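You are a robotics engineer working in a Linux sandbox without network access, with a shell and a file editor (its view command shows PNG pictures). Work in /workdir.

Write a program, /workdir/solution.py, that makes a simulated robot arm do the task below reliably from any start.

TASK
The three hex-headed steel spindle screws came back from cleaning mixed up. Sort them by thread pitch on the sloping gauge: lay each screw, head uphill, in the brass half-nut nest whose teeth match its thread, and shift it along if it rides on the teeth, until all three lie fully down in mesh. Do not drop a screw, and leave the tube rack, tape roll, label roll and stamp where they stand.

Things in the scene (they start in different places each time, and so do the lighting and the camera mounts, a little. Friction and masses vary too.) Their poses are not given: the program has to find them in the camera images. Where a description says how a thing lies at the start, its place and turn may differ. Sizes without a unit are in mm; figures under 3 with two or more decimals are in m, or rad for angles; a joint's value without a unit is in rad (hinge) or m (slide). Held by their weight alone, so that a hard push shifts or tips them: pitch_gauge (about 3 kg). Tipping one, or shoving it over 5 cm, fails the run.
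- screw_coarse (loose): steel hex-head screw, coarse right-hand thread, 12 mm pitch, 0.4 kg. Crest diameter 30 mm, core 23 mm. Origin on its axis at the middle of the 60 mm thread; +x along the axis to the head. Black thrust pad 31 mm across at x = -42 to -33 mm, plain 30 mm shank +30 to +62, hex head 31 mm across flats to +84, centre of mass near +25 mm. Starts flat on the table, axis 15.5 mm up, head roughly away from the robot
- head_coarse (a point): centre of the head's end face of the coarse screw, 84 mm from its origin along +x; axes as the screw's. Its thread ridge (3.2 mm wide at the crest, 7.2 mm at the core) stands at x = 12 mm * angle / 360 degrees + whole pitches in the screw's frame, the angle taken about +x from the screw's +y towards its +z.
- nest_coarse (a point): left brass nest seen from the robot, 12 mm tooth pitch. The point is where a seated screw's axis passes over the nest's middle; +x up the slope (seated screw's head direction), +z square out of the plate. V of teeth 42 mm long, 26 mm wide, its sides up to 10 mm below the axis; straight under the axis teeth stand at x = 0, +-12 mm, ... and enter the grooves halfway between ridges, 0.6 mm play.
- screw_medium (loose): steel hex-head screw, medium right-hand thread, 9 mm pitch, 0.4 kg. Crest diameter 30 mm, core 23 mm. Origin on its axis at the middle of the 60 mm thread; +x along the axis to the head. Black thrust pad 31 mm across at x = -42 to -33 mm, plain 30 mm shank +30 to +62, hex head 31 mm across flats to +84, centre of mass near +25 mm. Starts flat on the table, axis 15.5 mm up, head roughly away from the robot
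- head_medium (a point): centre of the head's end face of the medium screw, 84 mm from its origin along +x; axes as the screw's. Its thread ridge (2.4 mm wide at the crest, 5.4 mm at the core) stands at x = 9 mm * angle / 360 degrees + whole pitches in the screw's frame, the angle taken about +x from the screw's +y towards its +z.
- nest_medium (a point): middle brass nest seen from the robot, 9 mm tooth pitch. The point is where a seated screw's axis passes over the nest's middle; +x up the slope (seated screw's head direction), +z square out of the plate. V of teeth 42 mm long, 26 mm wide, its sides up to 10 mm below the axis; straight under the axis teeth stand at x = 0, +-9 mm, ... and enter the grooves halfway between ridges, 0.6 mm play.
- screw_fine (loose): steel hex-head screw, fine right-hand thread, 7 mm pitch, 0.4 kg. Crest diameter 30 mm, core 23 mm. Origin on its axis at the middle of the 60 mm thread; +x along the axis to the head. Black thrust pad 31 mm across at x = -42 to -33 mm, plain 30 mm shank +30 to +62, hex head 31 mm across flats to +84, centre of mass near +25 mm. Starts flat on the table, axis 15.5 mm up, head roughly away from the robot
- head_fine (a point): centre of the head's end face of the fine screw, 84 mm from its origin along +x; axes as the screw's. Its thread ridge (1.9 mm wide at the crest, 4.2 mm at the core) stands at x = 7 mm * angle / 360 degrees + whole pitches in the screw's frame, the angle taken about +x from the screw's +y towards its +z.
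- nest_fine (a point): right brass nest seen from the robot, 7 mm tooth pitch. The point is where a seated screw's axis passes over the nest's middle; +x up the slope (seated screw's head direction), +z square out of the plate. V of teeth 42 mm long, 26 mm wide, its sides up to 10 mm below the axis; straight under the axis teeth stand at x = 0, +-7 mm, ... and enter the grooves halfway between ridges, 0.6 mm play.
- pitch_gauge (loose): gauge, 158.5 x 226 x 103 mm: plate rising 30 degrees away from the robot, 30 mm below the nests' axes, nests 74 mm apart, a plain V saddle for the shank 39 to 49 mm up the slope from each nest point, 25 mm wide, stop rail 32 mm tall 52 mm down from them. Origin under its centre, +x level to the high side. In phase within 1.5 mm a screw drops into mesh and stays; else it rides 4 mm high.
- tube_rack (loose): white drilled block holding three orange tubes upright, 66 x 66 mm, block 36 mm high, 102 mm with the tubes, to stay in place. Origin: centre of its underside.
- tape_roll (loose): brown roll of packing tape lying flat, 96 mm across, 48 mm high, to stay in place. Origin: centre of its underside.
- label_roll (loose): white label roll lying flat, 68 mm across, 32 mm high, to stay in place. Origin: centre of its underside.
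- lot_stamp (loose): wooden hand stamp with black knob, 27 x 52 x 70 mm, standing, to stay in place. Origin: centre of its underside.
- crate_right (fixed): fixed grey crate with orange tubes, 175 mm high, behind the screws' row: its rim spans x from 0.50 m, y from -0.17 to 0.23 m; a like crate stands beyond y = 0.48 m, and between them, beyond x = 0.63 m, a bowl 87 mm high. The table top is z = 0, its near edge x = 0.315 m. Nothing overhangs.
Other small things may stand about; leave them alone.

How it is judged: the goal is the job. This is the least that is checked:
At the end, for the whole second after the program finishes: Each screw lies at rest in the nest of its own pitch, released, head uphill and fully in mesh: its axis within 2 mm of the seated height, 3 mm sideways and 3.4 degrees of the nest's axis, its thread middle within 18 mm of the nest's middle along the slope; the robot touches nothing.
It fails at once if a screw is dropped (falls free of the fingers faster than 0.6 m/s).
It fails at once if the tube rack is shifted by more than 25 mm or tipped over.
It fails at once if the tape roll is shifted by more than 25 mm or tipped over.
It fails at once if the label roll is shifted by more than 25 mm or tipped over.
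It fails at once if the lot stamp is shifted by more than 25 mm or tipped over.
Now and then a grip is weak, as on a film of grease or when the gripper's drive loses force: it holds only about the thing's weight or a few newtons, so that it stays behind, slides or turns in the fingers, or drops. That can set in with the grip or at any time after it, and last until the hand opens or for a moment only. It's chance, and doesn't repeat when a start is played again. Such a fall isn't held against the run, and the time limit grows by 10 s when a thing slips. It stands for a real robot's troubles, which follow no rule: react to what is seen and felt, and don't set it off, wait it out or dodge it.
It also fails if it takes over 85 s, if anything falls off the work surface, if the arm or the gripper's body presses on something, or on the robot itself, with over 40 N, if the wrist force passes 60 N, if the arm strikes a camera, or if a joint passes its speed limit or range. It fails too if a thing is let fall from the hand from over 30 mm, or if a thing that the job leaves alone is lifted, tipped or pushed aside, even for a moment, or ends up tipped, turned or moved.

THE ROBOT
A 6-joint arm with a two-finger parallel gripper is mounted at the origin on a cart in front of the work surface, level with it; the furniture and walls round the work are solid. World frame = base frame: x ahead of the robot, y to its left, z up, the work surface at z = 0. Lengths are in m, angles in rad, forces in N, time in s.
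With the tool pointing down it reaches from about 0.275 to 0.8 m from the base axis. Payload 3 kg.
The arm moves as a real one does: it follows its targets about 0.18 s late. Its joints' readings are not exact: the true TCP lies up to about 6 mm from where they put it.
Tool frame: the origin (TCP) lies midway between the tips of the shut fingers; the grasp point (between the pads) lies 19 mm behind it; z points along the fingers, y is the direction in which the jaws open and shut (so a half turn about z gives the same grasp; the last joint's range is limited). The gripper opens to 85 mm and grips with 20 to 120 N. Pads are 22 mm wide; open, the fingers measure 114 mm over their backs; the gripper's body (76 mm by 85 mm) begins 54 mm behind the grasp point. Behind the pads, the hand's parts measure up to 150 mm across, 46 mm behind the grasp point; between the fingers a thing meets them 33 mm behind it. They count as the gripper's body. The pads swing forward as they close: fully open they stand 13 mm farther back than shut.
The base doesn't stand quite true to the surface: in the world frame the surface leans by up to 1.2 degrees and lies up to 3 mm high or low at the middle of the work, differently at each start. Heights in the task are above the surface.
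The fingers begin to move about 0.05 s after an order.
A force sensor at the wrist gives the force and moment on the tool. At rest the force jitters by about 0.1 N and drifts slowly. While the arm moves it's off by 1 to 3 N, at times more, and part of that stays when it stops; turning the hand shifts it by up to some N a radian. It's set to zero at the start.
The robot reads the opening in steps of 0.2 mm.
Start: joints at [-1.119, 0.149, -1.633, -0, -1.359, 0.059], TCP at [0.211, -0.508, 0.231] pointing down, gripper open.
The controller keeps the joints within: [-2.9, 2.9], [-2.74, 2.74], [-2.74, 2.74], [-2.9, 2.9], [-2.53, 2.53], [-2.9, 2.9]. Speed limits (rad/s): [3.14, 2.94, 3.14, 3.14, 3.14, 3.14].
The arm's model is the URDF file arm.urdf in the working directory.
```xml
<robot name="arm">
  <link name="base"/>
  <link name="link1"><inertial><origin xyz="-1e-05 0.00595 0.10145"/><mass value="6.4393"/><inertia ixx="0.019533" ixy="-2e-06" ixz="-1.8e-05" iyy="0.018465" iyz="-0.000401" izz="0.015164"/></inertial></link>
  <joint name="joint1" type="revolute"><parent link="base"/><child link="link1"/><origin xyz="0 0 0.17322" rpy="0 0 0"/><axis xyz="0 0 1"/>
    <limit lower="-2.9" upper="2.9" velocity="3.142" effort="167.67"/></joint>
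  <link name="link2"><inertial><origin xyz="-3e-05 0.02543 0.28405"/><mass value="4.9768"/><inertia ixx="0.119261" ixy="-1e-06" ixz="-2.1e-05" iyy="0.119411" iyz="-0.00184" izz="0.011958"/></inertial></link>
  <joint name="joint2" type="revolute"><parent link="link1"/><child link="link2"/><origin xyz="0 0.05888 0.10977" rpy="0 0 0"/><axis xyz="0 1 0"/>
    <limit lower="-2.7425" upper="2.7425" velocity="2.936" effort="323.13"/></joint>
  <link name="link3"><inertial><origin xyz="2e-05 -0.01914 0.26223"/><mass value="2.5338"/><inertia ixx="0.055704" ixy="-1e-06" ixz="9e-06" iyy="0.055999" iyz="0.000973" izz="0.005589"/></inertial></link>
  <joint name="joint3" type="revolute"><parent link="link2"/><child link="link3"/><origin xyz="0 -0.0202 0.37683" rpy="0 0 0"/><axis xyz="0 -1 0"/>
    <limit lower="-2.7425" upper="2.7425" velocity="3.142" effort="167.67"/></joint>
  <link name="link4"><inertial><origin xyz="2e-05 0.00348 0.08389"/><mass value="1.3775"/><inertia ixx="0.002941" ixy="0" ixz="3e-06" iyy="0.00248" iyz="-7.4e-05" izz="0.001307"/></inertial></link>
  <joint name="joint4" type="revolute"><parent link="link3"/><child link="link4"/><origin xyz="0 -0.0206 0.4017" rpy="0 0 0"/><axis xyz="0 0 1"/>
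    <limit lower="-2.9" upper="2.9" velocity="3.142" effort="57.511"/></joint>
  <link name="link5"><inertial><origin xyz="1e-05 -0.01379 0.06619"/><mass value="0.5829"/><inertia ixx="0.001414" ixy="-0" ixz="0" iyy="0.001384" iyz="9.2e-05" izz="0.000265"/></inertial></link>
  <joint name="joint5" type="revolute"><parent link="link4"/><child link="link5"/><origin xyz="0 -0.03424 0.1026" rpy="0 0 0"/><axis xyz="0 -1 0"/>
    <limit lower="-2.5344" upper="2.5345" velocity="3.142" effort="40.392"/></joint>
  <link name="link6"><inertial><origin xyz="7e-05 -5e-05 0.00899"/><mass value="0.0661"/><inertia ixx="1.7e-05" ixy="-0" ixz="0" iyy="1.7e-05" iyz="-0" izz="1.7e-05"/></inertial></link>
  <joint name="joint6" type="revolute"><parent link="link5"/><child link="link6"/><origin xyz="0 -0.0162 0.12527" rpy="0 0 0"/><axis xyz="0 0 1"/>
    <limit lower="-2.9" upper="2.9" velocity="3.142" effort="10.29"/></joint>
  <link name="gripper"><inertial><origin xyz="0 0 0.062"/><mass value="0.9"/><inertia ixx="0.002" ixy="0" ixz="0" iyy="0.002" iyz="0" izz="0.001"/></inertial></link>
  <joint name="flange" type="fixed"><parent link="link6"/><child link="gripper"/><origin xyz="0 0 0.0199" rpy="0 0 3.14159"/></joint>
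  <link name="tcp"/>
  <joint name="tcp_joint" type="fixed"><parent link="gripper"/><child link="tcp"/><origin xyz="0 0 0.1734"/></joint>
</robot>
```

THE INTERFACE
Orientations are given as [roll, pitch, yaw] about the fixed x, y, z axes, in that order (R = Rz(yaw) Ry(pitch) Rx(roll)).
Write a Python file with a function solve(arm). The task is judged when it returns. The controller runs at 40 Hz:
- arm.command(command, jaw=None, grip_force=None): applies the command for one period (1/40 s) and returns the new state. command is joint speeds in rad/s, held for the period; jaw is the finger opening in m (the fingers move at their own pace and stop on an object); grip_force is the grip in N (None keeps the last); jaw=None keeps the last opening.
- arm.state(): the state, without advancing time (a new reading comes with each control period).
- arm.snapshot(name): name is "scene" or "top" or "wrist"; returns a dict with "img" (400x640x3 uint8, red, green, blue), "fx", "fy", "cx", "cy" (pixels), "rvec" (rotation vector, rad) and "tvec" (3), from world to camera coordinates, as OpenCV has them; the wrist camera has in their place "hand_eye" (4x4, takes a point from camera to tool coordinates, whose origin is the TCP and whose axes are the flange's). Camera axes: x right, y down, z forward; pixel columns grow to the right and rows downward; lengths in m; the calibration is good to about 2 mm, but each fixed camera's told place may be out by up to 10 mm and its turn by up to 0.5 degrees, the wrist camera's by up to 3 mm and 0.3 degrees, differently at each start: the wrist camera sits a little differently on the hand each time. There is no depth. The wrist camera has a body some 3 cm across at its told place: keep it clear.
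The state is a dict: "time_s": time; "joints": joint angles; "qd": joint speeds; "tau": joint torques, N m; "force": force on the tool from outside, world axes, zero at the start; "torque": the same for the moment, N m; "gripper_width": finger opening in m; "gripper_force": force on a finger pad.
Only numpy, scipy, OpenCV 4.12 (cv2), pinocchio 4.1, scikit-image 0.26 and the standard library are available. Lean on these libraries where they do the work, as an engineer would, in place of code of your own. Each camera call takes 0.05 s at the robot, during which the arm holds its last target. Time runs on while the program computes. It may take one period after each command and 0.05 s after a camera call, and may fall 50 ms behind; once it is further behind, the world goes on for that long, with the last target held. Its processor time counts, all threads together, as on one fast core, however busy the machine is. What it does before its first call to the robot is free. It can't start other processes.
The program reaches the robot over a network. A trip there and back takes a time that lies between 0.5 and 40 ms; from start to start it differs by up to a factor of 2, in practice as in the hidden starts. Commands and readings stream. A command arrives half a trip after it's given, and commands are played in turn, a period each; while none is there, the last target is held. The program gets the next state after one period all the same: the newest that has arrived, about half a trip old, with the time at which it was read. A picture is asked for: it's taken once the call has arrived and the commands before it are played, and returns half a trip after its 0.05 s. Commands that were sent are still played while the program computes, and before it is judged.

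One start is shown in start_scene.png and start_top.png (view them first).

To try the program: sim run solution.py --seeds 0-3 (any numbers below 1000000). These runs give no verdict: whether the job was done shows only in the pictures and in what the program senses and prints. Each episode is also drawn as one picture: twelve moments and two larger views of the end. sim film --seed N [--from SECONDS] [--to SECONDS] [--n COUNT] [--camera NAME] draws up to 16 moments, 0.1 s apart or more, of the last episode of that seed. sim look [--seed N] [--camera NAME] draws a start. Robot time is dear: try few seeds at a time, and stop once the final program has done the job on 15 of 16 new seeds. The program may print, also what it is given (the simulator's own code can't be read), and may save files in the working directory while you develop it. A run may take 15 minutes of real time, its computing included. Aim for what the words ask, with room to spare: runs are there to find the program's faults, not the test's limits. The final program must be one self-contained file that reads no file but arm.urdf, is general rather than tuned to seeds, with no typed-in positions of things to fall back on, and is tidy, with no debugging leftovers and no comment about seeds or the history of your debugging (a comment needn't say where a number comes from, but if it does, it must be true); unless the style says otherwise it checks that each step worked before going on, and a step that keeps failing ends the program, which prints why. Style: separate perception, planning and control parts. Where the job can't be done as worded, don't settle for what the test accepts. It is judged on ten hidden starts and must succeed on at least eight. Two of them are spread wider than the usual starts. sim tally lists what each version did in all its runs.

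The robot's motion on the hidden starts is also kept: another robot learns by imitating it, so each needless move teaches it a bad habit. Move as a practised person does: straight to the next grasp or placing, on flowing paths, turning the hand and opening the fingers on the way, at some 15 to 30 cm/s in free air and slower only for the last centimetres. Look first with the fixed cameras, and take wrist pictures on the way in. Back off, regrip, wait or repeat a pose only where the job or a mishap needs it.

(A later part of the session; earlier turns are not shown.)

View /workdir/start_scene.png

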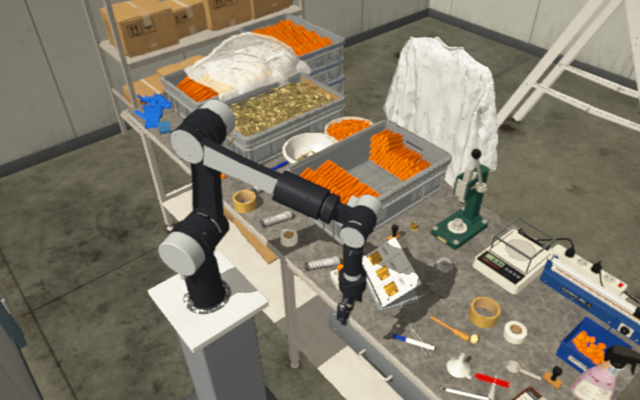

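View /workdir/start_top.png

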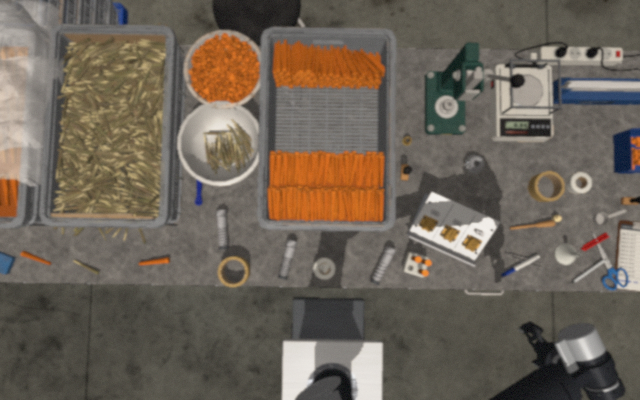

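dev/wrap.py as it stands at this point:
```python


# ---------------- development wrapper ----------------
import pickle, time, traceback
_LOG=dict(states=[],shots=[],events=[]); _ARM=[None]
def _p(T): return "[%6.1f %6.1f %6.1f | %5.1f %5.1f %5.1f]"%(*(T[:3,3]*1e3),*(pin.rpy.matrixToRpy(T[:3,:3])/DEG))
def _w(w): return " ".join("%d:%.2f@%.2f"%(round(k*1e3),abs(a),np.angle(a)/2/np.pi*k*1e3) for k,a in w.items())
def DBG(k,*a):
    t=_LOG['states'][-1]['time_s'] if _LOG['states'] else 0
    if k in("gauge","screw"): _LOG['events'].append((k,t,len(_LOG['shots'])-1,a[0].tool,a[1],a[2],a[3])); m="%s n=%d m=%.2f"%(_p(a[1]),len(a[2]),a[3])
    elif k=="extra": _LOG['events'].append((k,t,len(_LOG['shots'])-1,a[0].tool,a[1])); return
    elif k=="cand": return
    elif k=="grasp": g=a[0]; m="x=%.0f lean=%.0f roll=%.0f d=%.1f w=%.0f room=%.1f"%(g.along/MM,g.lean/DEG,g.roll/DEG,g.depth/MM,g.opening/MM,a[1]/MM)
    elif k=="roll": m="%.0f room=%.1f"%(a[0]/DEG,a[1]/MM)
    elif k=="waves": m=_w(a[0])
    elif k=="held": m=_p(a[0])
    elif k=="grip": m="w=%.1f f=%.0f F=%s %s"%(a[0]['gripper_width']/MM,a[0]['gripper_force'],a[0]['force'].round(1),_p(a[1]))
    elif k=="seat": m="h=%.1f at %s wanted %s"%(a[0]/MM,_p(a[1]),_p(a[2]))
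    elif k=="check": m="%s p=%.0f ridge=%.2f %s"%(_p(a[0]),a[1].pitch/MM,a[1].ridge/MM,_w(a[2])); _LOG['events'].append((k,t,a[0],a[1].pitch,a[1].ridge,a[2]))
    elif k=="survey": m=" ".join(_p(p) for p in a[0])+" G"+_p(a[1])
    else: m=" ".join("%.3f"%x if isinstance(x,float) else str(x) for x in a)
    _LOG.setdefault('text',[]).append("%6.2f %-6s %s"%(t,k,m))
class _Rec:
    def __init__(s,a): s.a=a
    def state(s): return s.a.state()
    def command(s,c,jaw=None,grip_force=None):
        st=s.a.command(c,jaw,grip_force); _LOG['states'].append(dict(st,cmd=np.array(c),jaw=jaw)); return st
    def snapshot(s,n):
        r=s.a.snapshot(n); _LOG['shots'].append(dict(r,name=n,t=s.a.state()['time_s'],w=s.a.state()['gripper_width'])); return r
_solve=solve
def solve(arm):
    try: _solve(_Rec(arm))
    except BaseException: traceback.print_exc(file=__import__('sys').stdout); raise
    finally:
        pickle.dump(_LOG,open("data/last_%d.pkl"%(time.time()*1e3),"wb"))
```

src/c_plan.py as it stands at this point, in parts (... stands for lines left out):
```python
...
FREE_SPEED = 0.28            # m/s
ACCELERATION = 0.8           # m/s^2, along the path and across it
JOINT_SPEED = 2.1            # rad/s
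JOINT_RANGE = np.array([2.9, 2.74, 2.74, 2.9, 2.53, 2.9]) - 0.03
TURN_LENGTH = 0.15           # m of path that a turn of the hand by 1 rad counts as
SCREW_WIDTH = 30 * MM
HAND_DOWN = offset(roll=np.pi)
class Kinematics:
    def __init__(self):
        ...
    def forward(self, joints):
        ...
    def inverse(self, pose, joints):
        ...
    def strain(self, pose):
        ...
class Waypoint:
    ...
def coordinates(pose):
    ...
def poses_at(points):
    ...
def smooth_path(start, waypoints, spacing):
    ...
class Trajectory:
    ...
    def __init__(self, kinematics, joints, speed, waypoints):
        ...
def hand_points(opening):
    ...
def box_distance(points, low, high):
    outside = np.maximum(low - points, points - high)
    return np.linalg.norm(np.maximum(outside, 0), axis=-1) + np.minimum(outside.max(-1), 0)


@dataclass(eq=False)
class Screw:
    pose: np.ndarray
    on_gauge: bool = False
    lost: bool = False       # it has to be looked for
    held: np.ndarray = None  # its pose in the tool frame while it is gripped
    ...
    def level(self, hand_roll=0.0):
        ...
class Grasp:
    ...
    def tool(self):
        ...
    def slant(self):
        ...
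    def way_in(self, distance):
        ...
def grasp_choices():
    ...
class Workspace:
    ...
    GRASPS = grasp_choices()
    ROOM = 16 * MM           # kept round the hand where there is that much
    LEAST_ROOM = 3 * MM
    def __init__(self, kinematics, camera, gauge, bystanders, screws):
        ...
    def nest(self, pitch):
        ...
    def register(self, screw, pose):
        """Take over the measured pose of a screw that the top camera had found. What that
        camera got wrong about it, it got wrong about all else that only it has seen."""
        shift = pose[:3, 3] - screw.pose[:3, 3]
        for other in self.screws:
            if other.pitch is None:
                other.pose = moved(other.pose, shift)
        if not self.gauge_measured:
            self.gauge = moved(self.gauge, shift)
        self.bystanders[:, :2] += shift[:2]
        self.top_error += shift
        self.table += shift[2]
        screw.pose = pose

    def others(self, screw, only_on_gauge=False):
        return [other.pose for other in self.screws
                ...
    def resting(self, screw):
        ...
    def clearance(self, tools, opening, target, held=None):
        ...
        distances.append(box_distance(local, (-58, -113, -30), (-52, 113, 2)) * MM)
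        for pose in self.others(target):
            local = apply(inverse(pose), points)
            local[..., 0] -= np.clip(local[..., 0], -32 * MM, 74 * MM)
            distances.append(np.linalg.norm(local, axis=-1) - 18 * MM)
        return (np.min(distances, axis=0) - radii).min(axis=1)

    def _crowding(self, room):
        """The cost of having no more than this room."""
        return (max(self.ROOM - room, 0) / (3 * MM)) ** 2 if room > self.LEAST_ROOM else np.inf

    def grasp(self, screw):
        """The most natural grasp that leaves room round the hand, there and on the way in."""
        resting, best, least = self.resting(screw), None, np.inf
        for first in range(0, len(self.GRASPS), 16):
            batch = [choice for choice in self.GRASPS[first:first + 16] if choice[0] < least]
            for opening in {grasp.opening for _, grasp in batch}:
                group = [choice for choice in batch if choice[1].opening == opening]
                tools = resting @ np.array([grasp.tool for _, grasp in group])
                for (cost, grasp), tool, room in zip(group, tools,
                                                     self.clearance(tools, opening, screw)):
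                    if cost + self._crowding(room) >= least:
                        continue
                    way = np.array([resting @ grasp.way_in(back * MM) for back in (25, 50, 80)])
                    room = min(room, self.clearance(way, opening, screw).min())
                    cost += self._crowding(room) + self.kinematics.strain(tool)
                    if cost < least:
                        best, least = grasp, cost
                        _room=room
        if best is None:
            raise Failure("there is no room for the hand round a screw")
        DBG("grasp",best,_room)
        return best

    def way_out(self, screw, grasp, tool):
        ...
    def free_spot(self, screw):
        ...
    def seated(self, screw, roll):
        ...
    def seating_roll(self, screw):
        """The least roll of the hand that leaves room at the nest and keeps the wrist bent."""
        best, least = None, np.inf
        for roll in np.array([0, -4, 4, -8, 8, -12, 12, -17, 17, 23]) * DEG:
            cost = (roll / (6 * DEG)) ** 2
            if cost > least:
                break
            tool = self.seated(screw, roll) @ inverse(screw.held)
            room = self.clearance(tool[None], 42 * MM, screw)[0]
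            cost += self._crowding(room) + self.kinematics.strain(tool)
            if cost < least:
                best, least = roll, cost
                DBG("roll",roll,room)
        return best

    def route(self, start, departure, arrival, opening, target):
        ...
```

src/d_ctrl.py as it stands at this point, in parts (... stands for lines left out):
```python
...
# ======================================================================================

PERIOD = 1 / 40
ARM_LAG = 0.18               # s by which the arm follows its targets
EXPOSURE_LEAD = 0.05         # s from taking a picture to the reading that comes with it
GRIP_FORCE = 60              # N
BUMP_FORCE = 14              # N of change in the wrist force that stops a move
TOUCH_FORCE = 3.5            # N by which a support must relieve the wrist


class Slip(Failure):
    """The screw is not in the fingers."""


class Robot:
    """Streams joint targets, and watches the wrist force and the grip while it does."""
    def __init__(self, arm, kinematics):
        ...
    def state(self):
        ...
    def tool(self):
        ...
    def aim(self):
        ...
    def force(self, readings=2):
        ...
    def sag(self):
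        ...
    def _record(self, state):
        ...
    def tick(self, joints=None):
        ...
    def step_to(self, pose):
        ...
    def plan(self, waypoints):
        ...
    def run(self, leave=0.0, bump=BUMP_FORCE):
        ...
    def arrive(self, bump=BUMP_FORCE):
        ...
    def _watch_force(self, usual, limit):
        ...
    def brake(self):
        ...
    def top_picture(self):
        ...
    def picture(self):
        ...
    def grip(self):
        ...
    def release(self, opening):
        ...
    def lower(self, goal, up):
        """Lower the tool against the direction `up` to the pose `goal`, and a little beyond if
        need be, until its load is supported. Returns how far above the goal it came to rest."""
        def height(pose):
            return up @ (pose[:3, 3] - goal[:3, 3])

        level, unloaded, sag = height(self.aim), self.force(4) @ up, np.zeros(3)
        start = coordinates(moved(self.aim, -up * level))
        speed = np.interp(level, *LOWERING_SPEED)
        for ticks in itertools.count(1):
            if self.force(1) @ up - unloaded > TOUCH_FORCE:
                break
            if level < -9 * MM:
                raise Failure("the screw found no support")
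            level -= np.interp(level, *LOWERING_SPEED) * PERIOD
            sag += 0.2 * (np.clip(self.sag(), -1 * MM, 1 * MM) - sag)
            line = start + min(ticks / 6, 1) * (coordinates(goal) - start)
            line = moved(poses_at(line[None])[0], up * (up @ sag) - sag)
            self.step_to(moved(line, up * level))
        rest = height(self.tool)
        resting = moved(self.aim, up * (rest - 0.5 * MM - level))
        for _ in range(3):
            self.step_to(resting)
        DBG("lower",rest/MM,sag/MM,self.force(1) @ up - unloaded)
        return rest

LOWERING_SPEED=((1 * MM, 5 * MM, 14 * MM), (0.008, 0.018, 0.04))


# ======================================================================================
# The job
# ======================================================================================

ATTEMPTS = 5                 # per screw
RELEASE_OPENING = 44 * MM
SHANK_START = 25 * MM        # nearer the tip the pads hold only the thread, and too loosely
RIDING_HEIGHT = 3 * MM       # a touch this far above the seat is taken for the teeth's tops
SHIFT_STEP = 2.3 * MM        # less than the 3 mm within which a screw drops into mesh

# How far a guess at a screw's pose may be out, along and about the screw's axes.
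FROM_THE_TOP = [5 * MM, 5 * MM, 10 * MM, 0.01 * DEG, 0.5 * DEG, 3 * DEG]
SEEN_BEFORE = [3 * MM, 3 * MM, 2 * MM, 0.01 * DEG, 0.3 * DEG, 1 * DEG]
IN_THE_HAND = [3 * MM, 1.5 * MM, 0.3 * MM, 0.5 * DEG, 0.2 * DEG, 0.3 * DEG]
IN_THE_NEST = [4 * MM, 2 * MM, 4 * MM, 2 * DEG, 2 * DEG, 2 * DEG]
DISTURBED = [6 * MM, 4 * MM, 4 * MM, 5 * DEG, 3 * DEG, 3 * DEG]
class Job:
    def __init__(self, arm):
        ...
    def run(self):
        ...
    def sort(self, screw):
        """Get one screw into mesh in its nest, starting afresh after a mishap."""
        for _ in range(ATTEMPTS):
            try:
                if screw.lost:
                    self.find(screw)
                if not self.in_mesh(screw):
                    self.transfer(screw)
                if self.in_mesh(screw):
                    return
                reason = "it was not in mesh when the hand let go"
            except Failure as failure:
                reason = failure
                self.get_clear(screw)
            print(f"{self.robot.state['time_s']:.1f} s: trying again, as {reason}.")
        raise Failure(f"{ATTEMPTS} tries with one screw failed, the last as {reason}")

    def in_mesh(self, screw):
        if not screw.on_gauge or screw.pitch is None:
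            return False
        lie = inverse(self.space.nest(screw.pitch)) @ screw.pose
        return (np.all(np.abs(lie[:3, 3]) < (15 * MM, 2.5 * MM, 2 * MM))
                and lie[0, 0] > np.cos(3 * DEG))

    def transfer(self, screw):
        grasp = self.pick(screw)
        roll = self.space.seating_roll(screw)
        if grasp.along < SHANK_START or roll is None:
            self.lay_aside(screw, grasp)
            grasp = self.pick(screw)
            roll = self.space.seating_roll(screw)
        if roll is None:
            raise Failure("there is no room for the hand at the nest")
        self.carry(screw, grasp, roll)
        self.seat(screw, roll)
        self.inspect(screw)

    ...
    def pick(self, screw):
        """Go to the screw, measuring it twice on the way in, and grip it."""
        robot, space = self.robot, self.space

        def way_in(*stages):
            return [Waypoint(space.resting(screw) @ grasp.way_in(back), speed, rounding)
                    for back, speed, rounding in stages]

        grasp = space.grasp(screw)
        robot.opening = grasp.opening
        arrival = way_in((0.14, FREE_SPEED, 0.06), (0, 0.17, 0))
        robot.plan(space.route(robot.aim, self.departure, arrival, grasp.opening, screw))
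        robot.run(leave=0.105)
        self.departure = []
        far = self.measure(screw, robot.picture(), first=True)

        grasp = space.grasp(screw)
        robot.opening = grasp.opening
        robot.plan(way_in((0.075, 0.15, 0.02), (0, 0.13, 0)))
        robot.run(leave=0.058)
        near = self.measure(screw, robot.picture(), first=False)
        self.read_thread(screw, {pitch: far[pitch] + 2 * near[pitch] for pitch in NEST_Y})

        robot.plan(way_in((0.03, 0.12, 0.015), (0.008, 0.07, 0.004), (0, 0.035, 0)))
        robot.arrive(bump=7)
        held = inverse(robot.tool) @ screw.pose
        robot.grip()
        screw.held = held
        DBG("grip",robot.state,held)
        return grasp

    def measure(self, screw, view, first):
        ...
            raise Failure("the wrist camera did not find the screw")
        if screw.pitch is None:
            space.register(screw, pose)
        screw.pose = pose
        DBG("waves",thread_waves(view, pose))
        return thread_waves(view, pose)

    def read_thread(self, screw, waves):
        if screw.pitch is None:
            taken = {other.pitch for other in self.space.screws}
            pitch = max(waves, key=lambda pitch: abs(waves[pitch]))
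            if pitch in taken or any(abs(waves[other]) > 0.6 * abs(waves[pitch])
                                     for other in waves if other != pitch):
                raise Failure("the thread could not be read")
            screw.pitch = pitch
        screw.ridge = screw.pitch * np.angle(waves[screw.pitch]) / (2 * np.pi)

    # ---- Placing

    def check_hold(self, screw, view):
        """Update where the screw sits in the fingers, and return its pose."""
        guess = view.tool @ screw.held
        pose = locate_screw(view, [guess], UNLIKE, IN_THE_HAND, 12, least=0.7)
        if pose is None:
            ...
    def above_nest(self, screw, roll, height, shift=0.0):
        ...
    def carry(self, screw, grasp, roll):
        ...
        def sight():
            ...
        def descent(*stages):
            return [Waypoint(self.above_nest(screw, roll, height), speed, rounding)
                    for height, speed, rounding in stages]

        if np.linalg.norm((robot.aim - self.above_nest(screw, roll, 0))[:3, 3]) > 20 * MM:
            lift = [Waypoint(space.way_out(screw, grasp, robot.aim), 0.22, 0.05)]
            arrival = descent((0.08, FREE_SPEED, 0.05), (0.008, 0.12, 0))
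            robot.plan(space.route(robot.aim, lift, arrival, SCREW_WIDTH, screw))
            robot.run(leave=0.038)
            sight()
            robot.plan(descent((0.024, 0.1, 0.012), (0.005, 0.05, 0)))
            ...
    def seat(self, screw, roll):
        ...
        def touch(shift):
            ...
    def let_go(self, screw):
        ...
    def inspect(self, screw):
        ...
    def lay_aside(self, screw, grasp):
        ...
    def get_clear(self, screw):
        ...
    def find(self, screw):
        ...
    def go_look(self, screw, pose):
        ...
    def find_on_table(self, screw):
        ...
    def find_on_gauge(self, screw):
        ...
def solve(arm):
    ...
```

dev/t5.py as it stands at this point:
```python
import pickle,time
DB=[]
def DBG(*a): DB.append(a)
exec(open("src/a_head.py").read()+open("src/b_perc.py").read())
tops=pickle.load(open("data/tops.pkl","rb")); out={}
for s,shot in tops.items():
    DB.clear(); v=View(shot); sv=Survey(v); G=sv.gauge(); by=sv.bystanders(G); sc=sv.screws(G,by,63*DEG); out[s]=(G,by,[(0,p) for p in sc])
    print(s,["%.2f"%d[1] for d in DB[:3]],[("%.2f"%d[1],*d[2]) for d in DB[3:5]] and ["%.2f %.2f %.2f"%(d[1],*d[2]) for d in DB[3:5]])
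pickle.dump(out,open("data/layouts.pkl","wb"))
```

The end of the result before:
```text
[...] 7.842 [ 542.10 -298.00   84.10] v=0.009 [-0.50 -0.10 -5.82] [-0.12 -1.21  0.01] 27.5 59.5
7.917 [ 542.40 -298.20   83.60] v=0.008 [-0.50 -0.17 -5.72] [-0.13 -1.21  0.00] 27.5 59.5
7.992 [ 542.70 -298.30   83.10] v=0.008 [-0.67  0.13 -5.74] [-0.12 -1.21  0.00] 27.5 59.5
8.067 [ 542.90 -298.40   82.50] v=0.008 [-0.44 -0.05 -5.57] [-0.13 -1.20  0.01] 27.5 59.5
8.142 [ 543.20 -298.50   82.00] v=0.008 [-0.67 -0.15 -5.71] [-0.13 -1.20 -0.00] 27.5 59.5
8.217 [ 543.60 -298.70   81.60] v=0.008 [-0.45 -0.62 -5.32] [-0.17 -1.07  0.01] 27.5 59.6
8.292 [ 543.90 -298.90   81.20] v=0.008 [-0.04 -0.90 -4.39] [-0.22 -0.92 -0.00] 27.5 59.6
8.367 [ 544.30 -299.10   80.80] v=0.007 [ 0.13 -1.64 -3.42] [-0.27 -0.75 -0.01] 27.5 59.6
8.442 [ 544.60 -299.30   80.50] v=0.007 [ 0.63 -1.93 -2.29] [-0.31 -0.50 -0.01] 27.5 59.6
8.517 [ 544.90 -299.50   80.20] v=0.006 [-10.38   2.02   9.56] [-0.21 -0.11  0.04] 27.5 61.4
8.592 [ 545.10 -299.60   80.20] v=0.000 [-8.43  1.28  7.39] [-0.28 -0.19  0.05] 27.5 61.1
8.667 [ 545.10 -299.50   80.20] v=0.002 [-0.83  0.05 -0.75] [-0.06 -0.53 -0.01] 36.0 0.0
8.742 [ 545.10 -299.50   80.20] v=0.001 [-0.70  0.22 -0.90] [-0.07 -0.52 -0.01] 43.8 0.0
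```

```bash
cd /workdir; cat > dev/go.sh <<'E'
#!/bin/bash
# usage: go.sh seed...   (runs the instrumented build side by side, keeps logs as data/run_SEED.pkl, data/run_SEED.txt)
cd /workdir; cat src/a_head.py src/b_perc.py src/c_plan.py src/d_ctrl.py $EXTRA dev/wrap.py > dev/build.py
one(){ s=$1; sim run dev/build.py --seeds $s > data/out_$s.txt 2>&1; f=$(grep -o 'data/last_[0-9_]*.pkl' data/out_$s.txt|head -1); mv $f data/run_$s.pkl
python -c "
import pickle;print('\n'.join(pickle.load(open('data/run_$s.pkl','rb')).get('text',[])))" > data/run_$s.txt; }
for s in "$@"; do one $s & sleep 1; done; wait
for s in "$@"; do echo "=== $s"; grep -v "last_" data/out_$s.txt; grep -E "${SHOW:-.}" data/run_$s.txt; done
E
python - <<'E'
s=open('dev/wrap.py').read()
s=s.replace('''        pickle.dump(_LOG,open("data/last_%d.pkl"%(time.time()*1e3),"wb"))''','''        _f="data/last_%d_%d.pkl"%(time.time()*1e3,int(_LOG['shots'][0]['img'].sum())); pickle.dump(_LOG,open(_f,"wb")); print(_f)''')
s=s.replace('''append("%6.2f %-6s %s"%(t,k,m))''','''append("%6.2f %5.2f %-6s %s"%(t,time.process_time(),k,m))''')
s=s.replace('''    elif k=="check": m="%s p=%.0f ridge=%.2f %s"%(_p(a[0]),a[1].pitch/MM,a[1].ridge/MM,_w(a[2])); _LOG['events'].append((k,t,a[0],a[1].pitch,a[1].ridge,a[2]))''','''    elif k=="check": m="%s p=%.0f ridge=%.2f wave=%.2f e=%.2f mesh=%s"%(_p(a[0]),a[1].pitch/MM,a[1].ridge/MM,abs(a[2]),a[3]/MM,a[1].in_mesh); _LOG['events'].append((k,t,a[0],a[1].pitch,a[1].ridge,a[2]))''')
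open('dev/wrap.py','w').write(s)

s=open('src/c_plan.py').read()
s=s.replace('''    lost: bool = False       # it has to be looked for
''','''    in_mesh: bool = False
    lost: bool = False       # it has to be looked for
''')
s=s.replace('''    def _crowding(self, room):
        """The cost of having no more than this room."""
        return (max(self.ROOM - room, 0) / (3 * MM)) ** 2 if room > self.LEAST_ROOM else np.inf

    def grasp(self, screw):
        """The most natural grasp that leaves room round the hand, there and on the way in."""
''','''    def _crowding(self, room, least_room=LEAST_ROOM):
        """The cost of having no more than this room."""
        return (max(self.ROOM - room, 0) / (3 * MM)) ** 2 if room > least_room else np.inf

    def grasp(self, screw, least_room=LEAST_ROOM):
        """The most natural grasp that leaves room round the hand, there and on the way in."""
''')
s=s.replace("if cost + self._crowding(room) >= least:","if cost + self._crowding(room, least_room) >= least:")
s=s.replace("cost += self._crowding(room) + self.kinematics.strain(tool)\n                    if cost < least:\n                        best, least = grasp","cost += self._crowding(room, least_room) + self.kinematics.strain(tool)\n                    if cost < least:\n                        best, least = grasp")
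open('src/c_plan.py','w').write(s)

s=open('src/d_ctrl.py').read()
s=s.replace('''
LOWERING_SPEED=((1 * MM, 5 * MM, 14 * MM), (0.008, 0.018, 0.04))
''','')
s=s.replace('''TOUCH_FORCE = 3.5            # N by which a support must relieve the wrist
''','''TOUCH_FORCE = 3.5            # N by which a support must relieve the wrist
LOWERING_SPEED = (1 * MM, 5 * MM, 14 * MM), (0.008, 0.018, 0.04)   # heights, and m/s at them
''')
s=s.replace("        speed = np.interp(level, *LOWERING_SPEED)\n","")
s=s.replace("RIDING_HEIGHT = 3 * MM ","RIDING_HEIGHT = 1 * MM ")
s=s.replace('''                if not self.in_mesh(screw):
                    self.transfer(screw)
                if self.in_mesh(screw):
                    return
''','''                if not screw.in_mesh:
                    self.transfer(screw)
                if screw.in_mesh:
                    return
''')
a=s.index("    def in_mesh(self"); b=s.index("    def transfer(")
s=s[:a]+s[b:]
s=s.replace('''        screw.pose = pose
        DBG("check",inverse(space.nest(screw.pitch)) @ pose,screw,thread_waves(view,pose))
''','''        screw.pose = pose
        screw.in_mesh = lies_in_mesh(view, space.nest(screw.pitch), screw)
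        w=thread_waves(view, space.nest(screw.pitch))[screw.pitch];DBG("check",inverse(space.nest(screw.pitch)) @ pose,screw,w,screw.pitch*wrap(np.angle(w)/(2*np.pi)+.25,1))
''')
s=s.replace('''        grasp = space.grasp(screw)
        robot.opening = grasp.opening
        arrival =''','''        grasp = space.grasp(screw, least_room=-10 * MM)
        robot.opening = grasp.opening
        arrival =''')
s=s.replace("self.read_thread(screw, {pitch: far[pitch] + 2 * near[pitch] for pitch in NEST_Y})","self.read_thread(screw, far, near)")
a=s.index("    def read_thread(self"); b=s.index("    # ---- Placing")
s=s[:a]+'''    def read_thread(self, screw, far, near):
        """Take the pitch from the waves of both pictures, and the phase from the nearer one."""
        if screw.pitch is None:
            sizes = {pitch: abs(far[pitch]) + 2 * abs(near[pitch]) for pitch in NEST_Y}
            _, second, pitch = sorted(sizes, key=sizes.get)
            if sizes[second] > 0.6 * sizes[pitch] or any(other.pitch == pitch
                                                         for other in self.space.screws):
                raise Failure("the thread could not be read")
            screw.pitch = pitch
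        screw.ridge = screw.pitch * np.angle(near[screw.pitch]) / (2 * np.pi)

'''+s[b:]
s=s.replace('''            robot.run(leave=0.038)
            sight()
''','''            for leave in np.arange(robot.trajectory.length - 0.07, 0.2, -0.25):
                robot.run(leave=leave)
                view=robot.picture(); DBG("extra",view,view.tool@screw.held)
            robot.run(leave=0.038)
            sight()
''')
open('src/d_ctrl.py','w').write(s)

s=open('src/b_perc.py').read()
s=s.rstrip("\n")+'''


def lies_in_mesh(view, nest, screw):
    """Whether a screw lies down in a nest, square to it and with its grooves over the teeth."""
    lie = inverse(nest) @ screw.pose
    wave = thread_waves(view, nest)[screw.pitch]
    out_of_phase = screw.pitch * wrap(np.angle(wave) / (2 * np.pi) + 0.25, 1)
    return (np.all(np.abs(lie[:3, 3]) < (15 * MM, 2.5 * MM, 3.5 * MM))
            and lie[0, 0] > np.cos(3.4 * DEG) and -1.5 * MM < out_of_phase < 0.9 * MM)


'''
open('src/b_perc.py','w').write(s)
E
time SHOW="survey|grasp|grip|waves|seat|check|roll|held" dev/go.sh 1 2 5 12
```

```text
=== 1
seed 1: ran (46.1 s, 0.42 s of it while the program computed)
  peaks (forces smoothed over 0.04 s; joint_speed as a share of its limit): {'wrist_N': 11.47, 'joint_speed': 0.41}
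  printed:
    8.2 s: trying again, as it was not in mesh when the hand let go.
    35.4 s: trying again, as the screw slipped out of the fingers.
seed 1 drawn, picture: /workdir/pics/film_15_1.png
1 run
  0.00  2.67 survey [ 386.8 -169.3   15.5 |   0.0   0.0  -7.0] [ 390.6  207.6   15.5 |   0.0  -0.0  28.0] [ 535.0  276.0   15.5 |   0.0  -0.0   0.0] G[ 498.2 -366.8   70.0 |   0.0 -30.0 -13.1]
  0.00  2.70 grasp  x=30 lean=12 roll=-4 d=9.0 w=46 room=17.3
  2.12  2.93 waves  12:0.05@-0.45 9:0.62@-0.12 7:0.03@3.27
  2.12  2.96 grasp  x=30 lean=12 roll=-4 d=9.0 w=46 room=14.9
  2.56  3.02 waves  12:0.04@1.26 9:0.62@0.01 7:0.04@-3.12
  3.80  3.08 grip   w=27.5 f=59 F=[ 0.5  3.6 -0.2] [ -28.9   -0.2  -13.7 | -176.0 -12.0  -0.1]
  3.80  3.08 roll   0 room=22.6
  5.62  3.54 held   [ -28.6   -1.9  -13.5 | -176.0 -12.1  -0.3]
  6.08  3.81 held   [ -28.6   -1.7  -13.5 | -176.0 -12.1  -0.5]
  7.37  3.94 seat   h=-1.1 at [  -1.3   -0.2   -1.5 |   4.0  -0.1   0.1] wanted [  -2.2   -0.0    0.0 |   4.0  -0.0   0.0]
  8.17  4.13 check  [  -3.4    1.0    5.9 |   4.3   3.9  -0.8] p=9 ridge=0.01 wave=0.54 e=-0.84 mesh=False
  8.17  4.14 grasp  x=36 lean=8 roll=0 d=9.0 w=46 room=26.6
  8.78  4.30 waves  12:0.06@0.61 9:0.42@2.19 7:0.15@2.73
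  8.78  4.31 grasp  x=36 lean=8 roll=0 d=9.0 w=46 room=27.9
  9.15  4.38 waves  12:0.07@-2.75 9:0.35@1.28 7:0.13@3.15
 10.38  4.45 grip   w=27.7 f=60 F=[-5.6 -1.9  2.9] [ -35.6   -0.1  -12.1 | -175.8  -8.0   0.0]
 10.38  4.45 roll   0 room=23.7
 11.16  4.64 held   [ -36.5   -1.6   -5.0 | -171.0   0.1  -1.3]
 11.93  4.76 held   [ -36.4   -1.3   -4.9 | -170.9   0.1  -1.5]
 13.29  4.89 seat   h=-0.6 at [  -2.7   -0.0   -0.9 |   9.0  -0.1   0.1] wanted [  -3.3    0.0    0.0 |   9.1   0.0   0.0]
 14.09  5.01 check  [  -2.9    0.4    1.1 |   7.4   0.1  -0.3] p=9 ridge=1.28 wave=0.40 e=-1.27 mesh=True
 14.09  5.02 grasp  x=36 lean=8 roll=0 d=9.0 w=46 room=26.2
 16.46  5.24 waves  12:0.04@-0.90 9:0.04@-2.29 7:0.61@-0.07
 16.46  5.26 grasp  x=36 lean=8 roll=0 d=9.0 w=46 room=19.4
 16.85  5.39 waves  12:0.07@0.92 9:0.04@-3.27 7:0.59@0.17
 18.09  5.45 grip   w=27.9 f=59 F=[-0.2  3.3  1.2] [ -35.6    0.5  -12.3 | 180.0  -8.0   0.0]
 18.09  5.46 roll   0 room=20.5
 21.49  5.96 held   [ -35.2   -2.2  -12.1 | -180.0  -8.1  -0.1]
 21.96  6.04 held   [ -35.2   -2.1  -12.1 | -179.9  -8.1  -0.2]
 23.23  6.16 seat   h=-1.3 at [  -1.6   -0.3   -1.6 |   0.0  -0.1   0.0] wanted [  -1.9    0.0   -0.0 |   0.1  -0.0   0.0]
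 24.02  6.28 check  [  -2.7    0.1    0.5 |  -0.7   1.8  -0.4] p=7 ridge=0.17 wave=0.39 e=-0.92 mesh=True
 24.02  6.46 grasp  x=36 lean=3 roll=-20 d=5.3 w=40 room=3.5
 27.37  6.92 waves  12:0.61@-0.19 9:0.03@0.77 7:0.03@-0.65
 27.37  7.18 grasp  x=-14 lean=26 roll=-12 d=4.2 w=40 room=3.7
 28.27  7.29 waves  12:0.61@0.35 9:0.01@4.23 7:0.01@0.92
 29.51  7.36 grip   w=26.9 f=59 F=[-0.4  3.2  1.7] [  12.7   -0.0    3.6 | -168.0 -26.0  -0.0]
 29.51  7.36 roll   0 room=6.7
 29.51  7.36 roll   -4 room=7.4
 29.51  7.37 roll   -8 room=8.7
 31.93  7.60 grasp  x=36 lean=8 roll=0 d=9.0 w=46 room=19.5
 33.21  7.80 waves  12:0.62@0.06 9:0.02@0.75 7:0.02@0.97
 33.21  7.82 grasp  x=36 lean=8 roll=0 d=9.0 w=46 room=24.5
 33.58  7.89 waves  12:0.62@0.07 9:0.04@2.50 7:0.05@0.67
 34.81  7.97 grip   w=27.7 f=59 F=[0.3 3.7 0.5] [ -35.5    0.1  -12.3 | 180.0  -8.0  -0.0]
 34.81  7.98 roll   0 room=21.5
 35.43  8.32 grasp  x=36 lean=8 roll=0 d=9.0 w=46 room=25.6
 36.23  8.47 waves  12:0.62@-0.15 9:0.02@-1.56 7:0.03@0.42
 36.23  8.48 grasp  x=36 lean=8 roll=0 d=9.0 w=46 room=25.9
 36.62  8.55 waves  12:0.61@0.06 9:0.02@2.50 7:0.05@0.82
 37.89  8.62 grip   w=27.7 f=59 F=[-0.2  4.   0.9] [ -35.6    0.2  -12.5 | 180.0  -8.0  -0.0]
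 37.89  8.62 roll   0 room=21.5
 41.71  9.26 held   [ -35.2   -2.2  -12.2 | 180.0  -8.1  -0.2]
 42.17  9.34 held   [ -35.1   -2.0  -12.2 | -180.0  -8.1  -0.3]
 43.34  9.46 seat   h=-0.5 at [  -2.2    0.1   -0.9 |  -0.0  -0.1   0.1] wanted [  -3.1    0.0    0.0 |   0.0  -0.0   0.0]
 44.14  9.59 check  [  -4.0   -0.0   -0.0 |  -0.6   1.7  -0.2] p=12 ridge=0.06 wave=0.38 e=-0.16 mesh=True
=== 2
seed 2: ran (13.52 s, 0.19 s of it while the program computed)
  peaks (forces smoothed over 0.04 s; joint_speed as a share of its limit): {'wrist_N': 14.94, 'joint_speed': 0.67}
  printed:
    12.2 s: trying again, as the way leads out of a joint's range.
    12.2 s: trying again, as the way leads out of a joint's range.
    12.2 s: trying again, as the way leads out of a joint's range.
    12.2 s: trying again, as the way leads out of a joint's range.
    12.2 s: trying again, as the way leads out of a joint's range.
    Stopped: 5 tries with one screw failed, the last as the way leads out of a joint's range.
seed 2 drawn, picture: /workdir/pics/film_16_2.png
1 run
  0.00  3.16 survey [ 396.8  174.2   15.5 |   0.0   0.0 -14.0] [ 433.7 -168.7   15.5 |   0.0   0.0 -28.0] [ 456.4  258.9   15.5 |   0.0  -0.0  14.0] G[ 511.3 -348.5   70.0 |   0.0 -30.0 -37.7]
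  0.00  3.35 grasp  x=-14 lean=12 roll=0 d=9.0 w=46 room=12.8
  2.16  3.54 waves  12:0.02@-1.04 9:0.61@0.04 7:0.04@2.66
  2.16  3.68 grasp  x=30 lean=26 roll=-4 d=7.4 w=46 room=15.7
  2.77  3.75 waves  12:0.08@0.21 9:0.61@-0.12 7:0.02@2.32
  4.04  3.82 grip   w=27.7 f=60 F=[-1.2  0.9  0.5] [ -26.5    0.4  -19.1 | -176.0 -26.0   0.1]
  4.04  3.84 roll   8 room=17.9
  6.36  4.17 held   [ -31.2    0.6  -20.3 | -176.0 -26.0   0.1]
  6.80  4.32 held   [ -31.3    0.6  -20.3 | -176.0 -25.9   0.1]
  7.64  4.40 seat   h=2.0 at [  -1.7    1.5    1.4 |  12.0  -0.0   0.1] wanted [  -1.8   -0.0    0.0 |  12.0   0.0   0.0]
  8.79  4.48 seat   h=3.2 at [  -3.9   -0.5    2.6 |  12.1  -0.2  -0.0] wanted [  -1.8   -0.0    0.0 |  12.0   0.0   0.0]
  9.97  4.55 seat   h=4.3 at [   1.7    0.3    3.2 |  11.9  -0.1   0.0] wanted [  -1.8   -0.0    0.0 |  12.0   0.0   0.0]
 11.09  4.62 seat   h=3.9 at [  -3.3    1.2    3.0 |  12.1  -0.0   0.1] wanted [  -1.8   -0.0    0.0 |  12.0   0.0   0.0]
 11.89  4.73 check  [  -4.4   -0.2    1.5 |  13.0  -0.6   0.1] p=9 ridge=-0.12 wave=0.47 e=-0.70 mesh=True
 11.89  4.75 grasp  x=36 lean=12 roll=0 d=9.0 w=46 room=17.2
 12.21  4.79 grasp  x=36 lean=12 roll=0 d=9.0 w=46 room=17.2
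 12.21  4.82 grasp  x=36 lean=12 roll=0 d=9.0 w=46 room=17.2
 12.21  4.86 grasp  x=36 lean=12 roll=0 d=9.0 w=46 room=17.2
 12.21  4.89 grasp  x=36 lean=12 roll=0 d=9.0 w=46 room=17.2
=== 5
seed 5: ran (31.45 s, 0.32 s of it while the program computed)
  peaks (forces smoothed over 0.04 s; joint_speed as a share of its limit): {'wrist_N': 38.97, 'joint_speed': 0.58}
  printed:
    7.5 s: trying again, as the hand met something on its way.
    Stopped: the hand met something on its way.
seed 5 drawn, picture: /workdir/pics/film_17_5.png
1 run
  0.00  3.33 survey [ 400.7  140.2   15.5 |   0.0   0.0 -14.0] [ 507.0  280.0   15.5 |   0.0  -0.0   0.0] [ 400.3 -110.0   15.5 |   0.0  -0.0   7.0] G[ 526.4 -321.7   70.0 |   0.0 -30.0 -32.4]
  0.00  3.38 grasp  x=36 lean=16 roll=-4 d=8.8 w=46 room=15.0
  2.42  3.63 waves  12:0.03@-2.73 9:0.10@-3.71 7:0.62@-0.27
  2.42  3.66 grasp  x=36 lean=16 roll=-4 d=8.8 w=46 room=15.2
  2.89  3.74 waves  12:0.04@-2.05 9:0.05@-4.38 7:0.62@0.05
  4.13  3.80 grip   w=28.3 f=59 F=[-21.4  10.7  30.7] [ -34.2   -0.2  -17.2 | -176.0 -16.0   0.1]
  4.13  3.81 roll   4 room=20.1
  7.53  4.23 grasp  x=36 lean=8 roll=0 d=9.0 w=46 room=36.5
  8.76  4.46 waves  12:0.03@-0.00 9:0.03@-0.98 7:0.60@-0.14
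  8.76  4.47 grasp  x=36 lean=8 roll=0 d=9.0 w=46 room=40.3
  9.09  4.53 waves  12:0.03@-0.31 9:0.03@-1.21 7:0.59@-0.08
 10.32  4.59 grip   w=28.1 f=59 F=[-0.8 -2.7 -0. ] [ -35.5    0.2  -12.1 | 180.0  -8.0  -0.0]
 10.32  4.59 roll   0 room=23.7
 10.32  4.60 roll   4 room=21.7
 14.15  5.16 held   [ -35.3    1.4  -12.2 | 179.9  -7.9  -0.1]
 14.56  5.30 held   [ -35.2    1.3  -12.4 | 179.9  -7.8  -0.1]
 15.85  5.40 seat   h=-1.2 at [  -0.7    0.7   -1.6 |   3.8  -0.1   0.0] wanted [  -1.6    0.0    0.0 |   3.9   0.0  -0.0]
 16.65  5.54 check  [  -2.4   -0.1   -0.1 |   4.1   1.8  -0.1] p=7 ridge=-0.08 wave=0.40 e=-0.74 mesh=True
 16.65  5.61 grasp  x=36 lean=16 roll=8 d=7.3 w=46 room=13.5
 18.74  5.78 waves  12:0.58@-0.03 9:0.05@-0.47 7:0.02@-0.61
 18.74  5.82 grasp  x=36 lean=16 roll=8 d=7.3 w=46 room=14.5
 19.08  5.88 waves  12:0.61@0.11 9:0.02@-3.22 7:0.04@0.76
 20.32  5.94 grip   w=27.9 f=59 F=[-1.6 -1.  -1.8] [ -34.1    0.4  -15.4 | 172.0 -16.0   0.0]
 20.32  5.96 roll   12 room=18.1
 22.82  6.26 held   [ -34.1    1.2  -15.4 | 172.0 -16.0   0.1]
 23.31  6.35 held   [ -34.1    1.2  -15.5 | 171.9 -16.0   0.2]
 24.74  6.49 seat   h=-2.8 at [  -2.2    0.1   -3.2 |   4.0  -0.1  -0.0] wanted [  -3.0    0.0    0.0 |   3.9   0.0  -0.0]
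 25.54  6.61 check  [  -3.6    0.3    2.4 |   3.6   3.3   0.0] p=12 ridge=0.11 wave=0.37 e=-1.27 mesh=True
 25.54  6.73 grasp  x=36 lean=3 roll=-20 d=5.3 w=40 room=12.7
 28.02  6.97 waves  12:0.03@-3.26 9:0.59@-0.01 7:0.03@-3.22
 28.02  7.10 grasp  x=36 lean=3 roll=-20 d=5.3 w=40 room=14.8
 28.43  7.17 waves  12:0.08@-1.66 9:0.49@-0.32 7:0.06@2.85
 29.64  7.25 grip   w=27.7 f=61 F=[-3.4  1.5 10.2] [ -36.1    0.1   -5.6 | -160.0  -3.0  -0.0]
 29.64  7.25 roll   0 room=21.8
=== 12
seed 12: ran (14.37 s, 0.22 s of it while the program computed)
  peaks (forces smoothed over 0.04 s; joint_speed as a share of its limit): {'wrist_N': 8.8, 'joint_speed': 0.53}
  printed:
    Stopped: there is no free spot to lay a screw down.
seed 12 drawn, picture: /workdir/pics/film_18_12.png
1 run
  0.00  3.32 survey [ 382.4  -81.9   15.5 |   0.0   0.0 -14.0] [ 536.4  353.7   15.5 |   0.0   0.0 -14.0] [ 490.4  271.9   15.5 |   0.0  -0.0   7.0] G[ 500.6 -307.1   70.0 |   0.0 -30.0 -35.4]
  0.00  3.33 grasp  x=36 lean=12 roll=0 d=9.0 w=46 room=17.0
  2.34  3.54 waves  12:0.03@-0.70 9:0.62@-0.16 7:0.03@3.49
  2.34  3.56 grasp  x=36 lean=12 roll=0 d=9.0 w=46 room=21.1
  2.73  3.63 waves  12:0.00@-5.40 9:0.62@-0.23 7:0.04@-3.22
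  3.99  3.69 grip   w=27.9 f=59 F=[-0.4 -0.2 -2.4] [ -34.7    0.3  -15.1 | 180.0 -12.0   0.0]
  3.99  3.71 roll   -8 room=18.5
  6.08  4.06 held   [ -35.5    0.4  -15.4 | 180.0 -11.9  -0.1]
  6.47  4.25 held   [ -35.4    0.3  -15.6 | 179.9 -11.9  -0.2]
  7.74  4.37 seat   h=-1.4 at [  -1.9   -0.5   -1.9 |  -8.1  -0.1  -0.0] wanted [  -2.2    0.0   -0.0 |  -8.1  -0.0   0.0]
  8.54  4.48 check  [  -3.0    0.3    0.3 |  -8.0   2.4  -0.7] p=9 ridge=-0.23 wave=0.50 e=-0.40 mesh=True
  8.54  4.65 grasp  x=42 lean=3 roll=-20 d=5.3 w=40 room=10.0
 11.03  4.88 waves  12:0.05@0.91 9:0.03@4.25 7:0.57@-0.44
 11.03  5.02 grasp  x=-14 lean=12 roll=0 d=9.0 w=46 room=15.8
 11.82  5.19 waves  12:0.04@0.71 9:0.04@4.44 7:0.63@-0.17
 13.06  5.24 grip   w=26.9 f=59 F=[-0.4 -0.5  1.2] [  14.4    0.2   -4.5 | 180.0 -12.0  -0.1]
 13.06  5.25 roll   4 room=17.8

real	12m16.052s
user	0m2.709s
sys	0m0.715s
```

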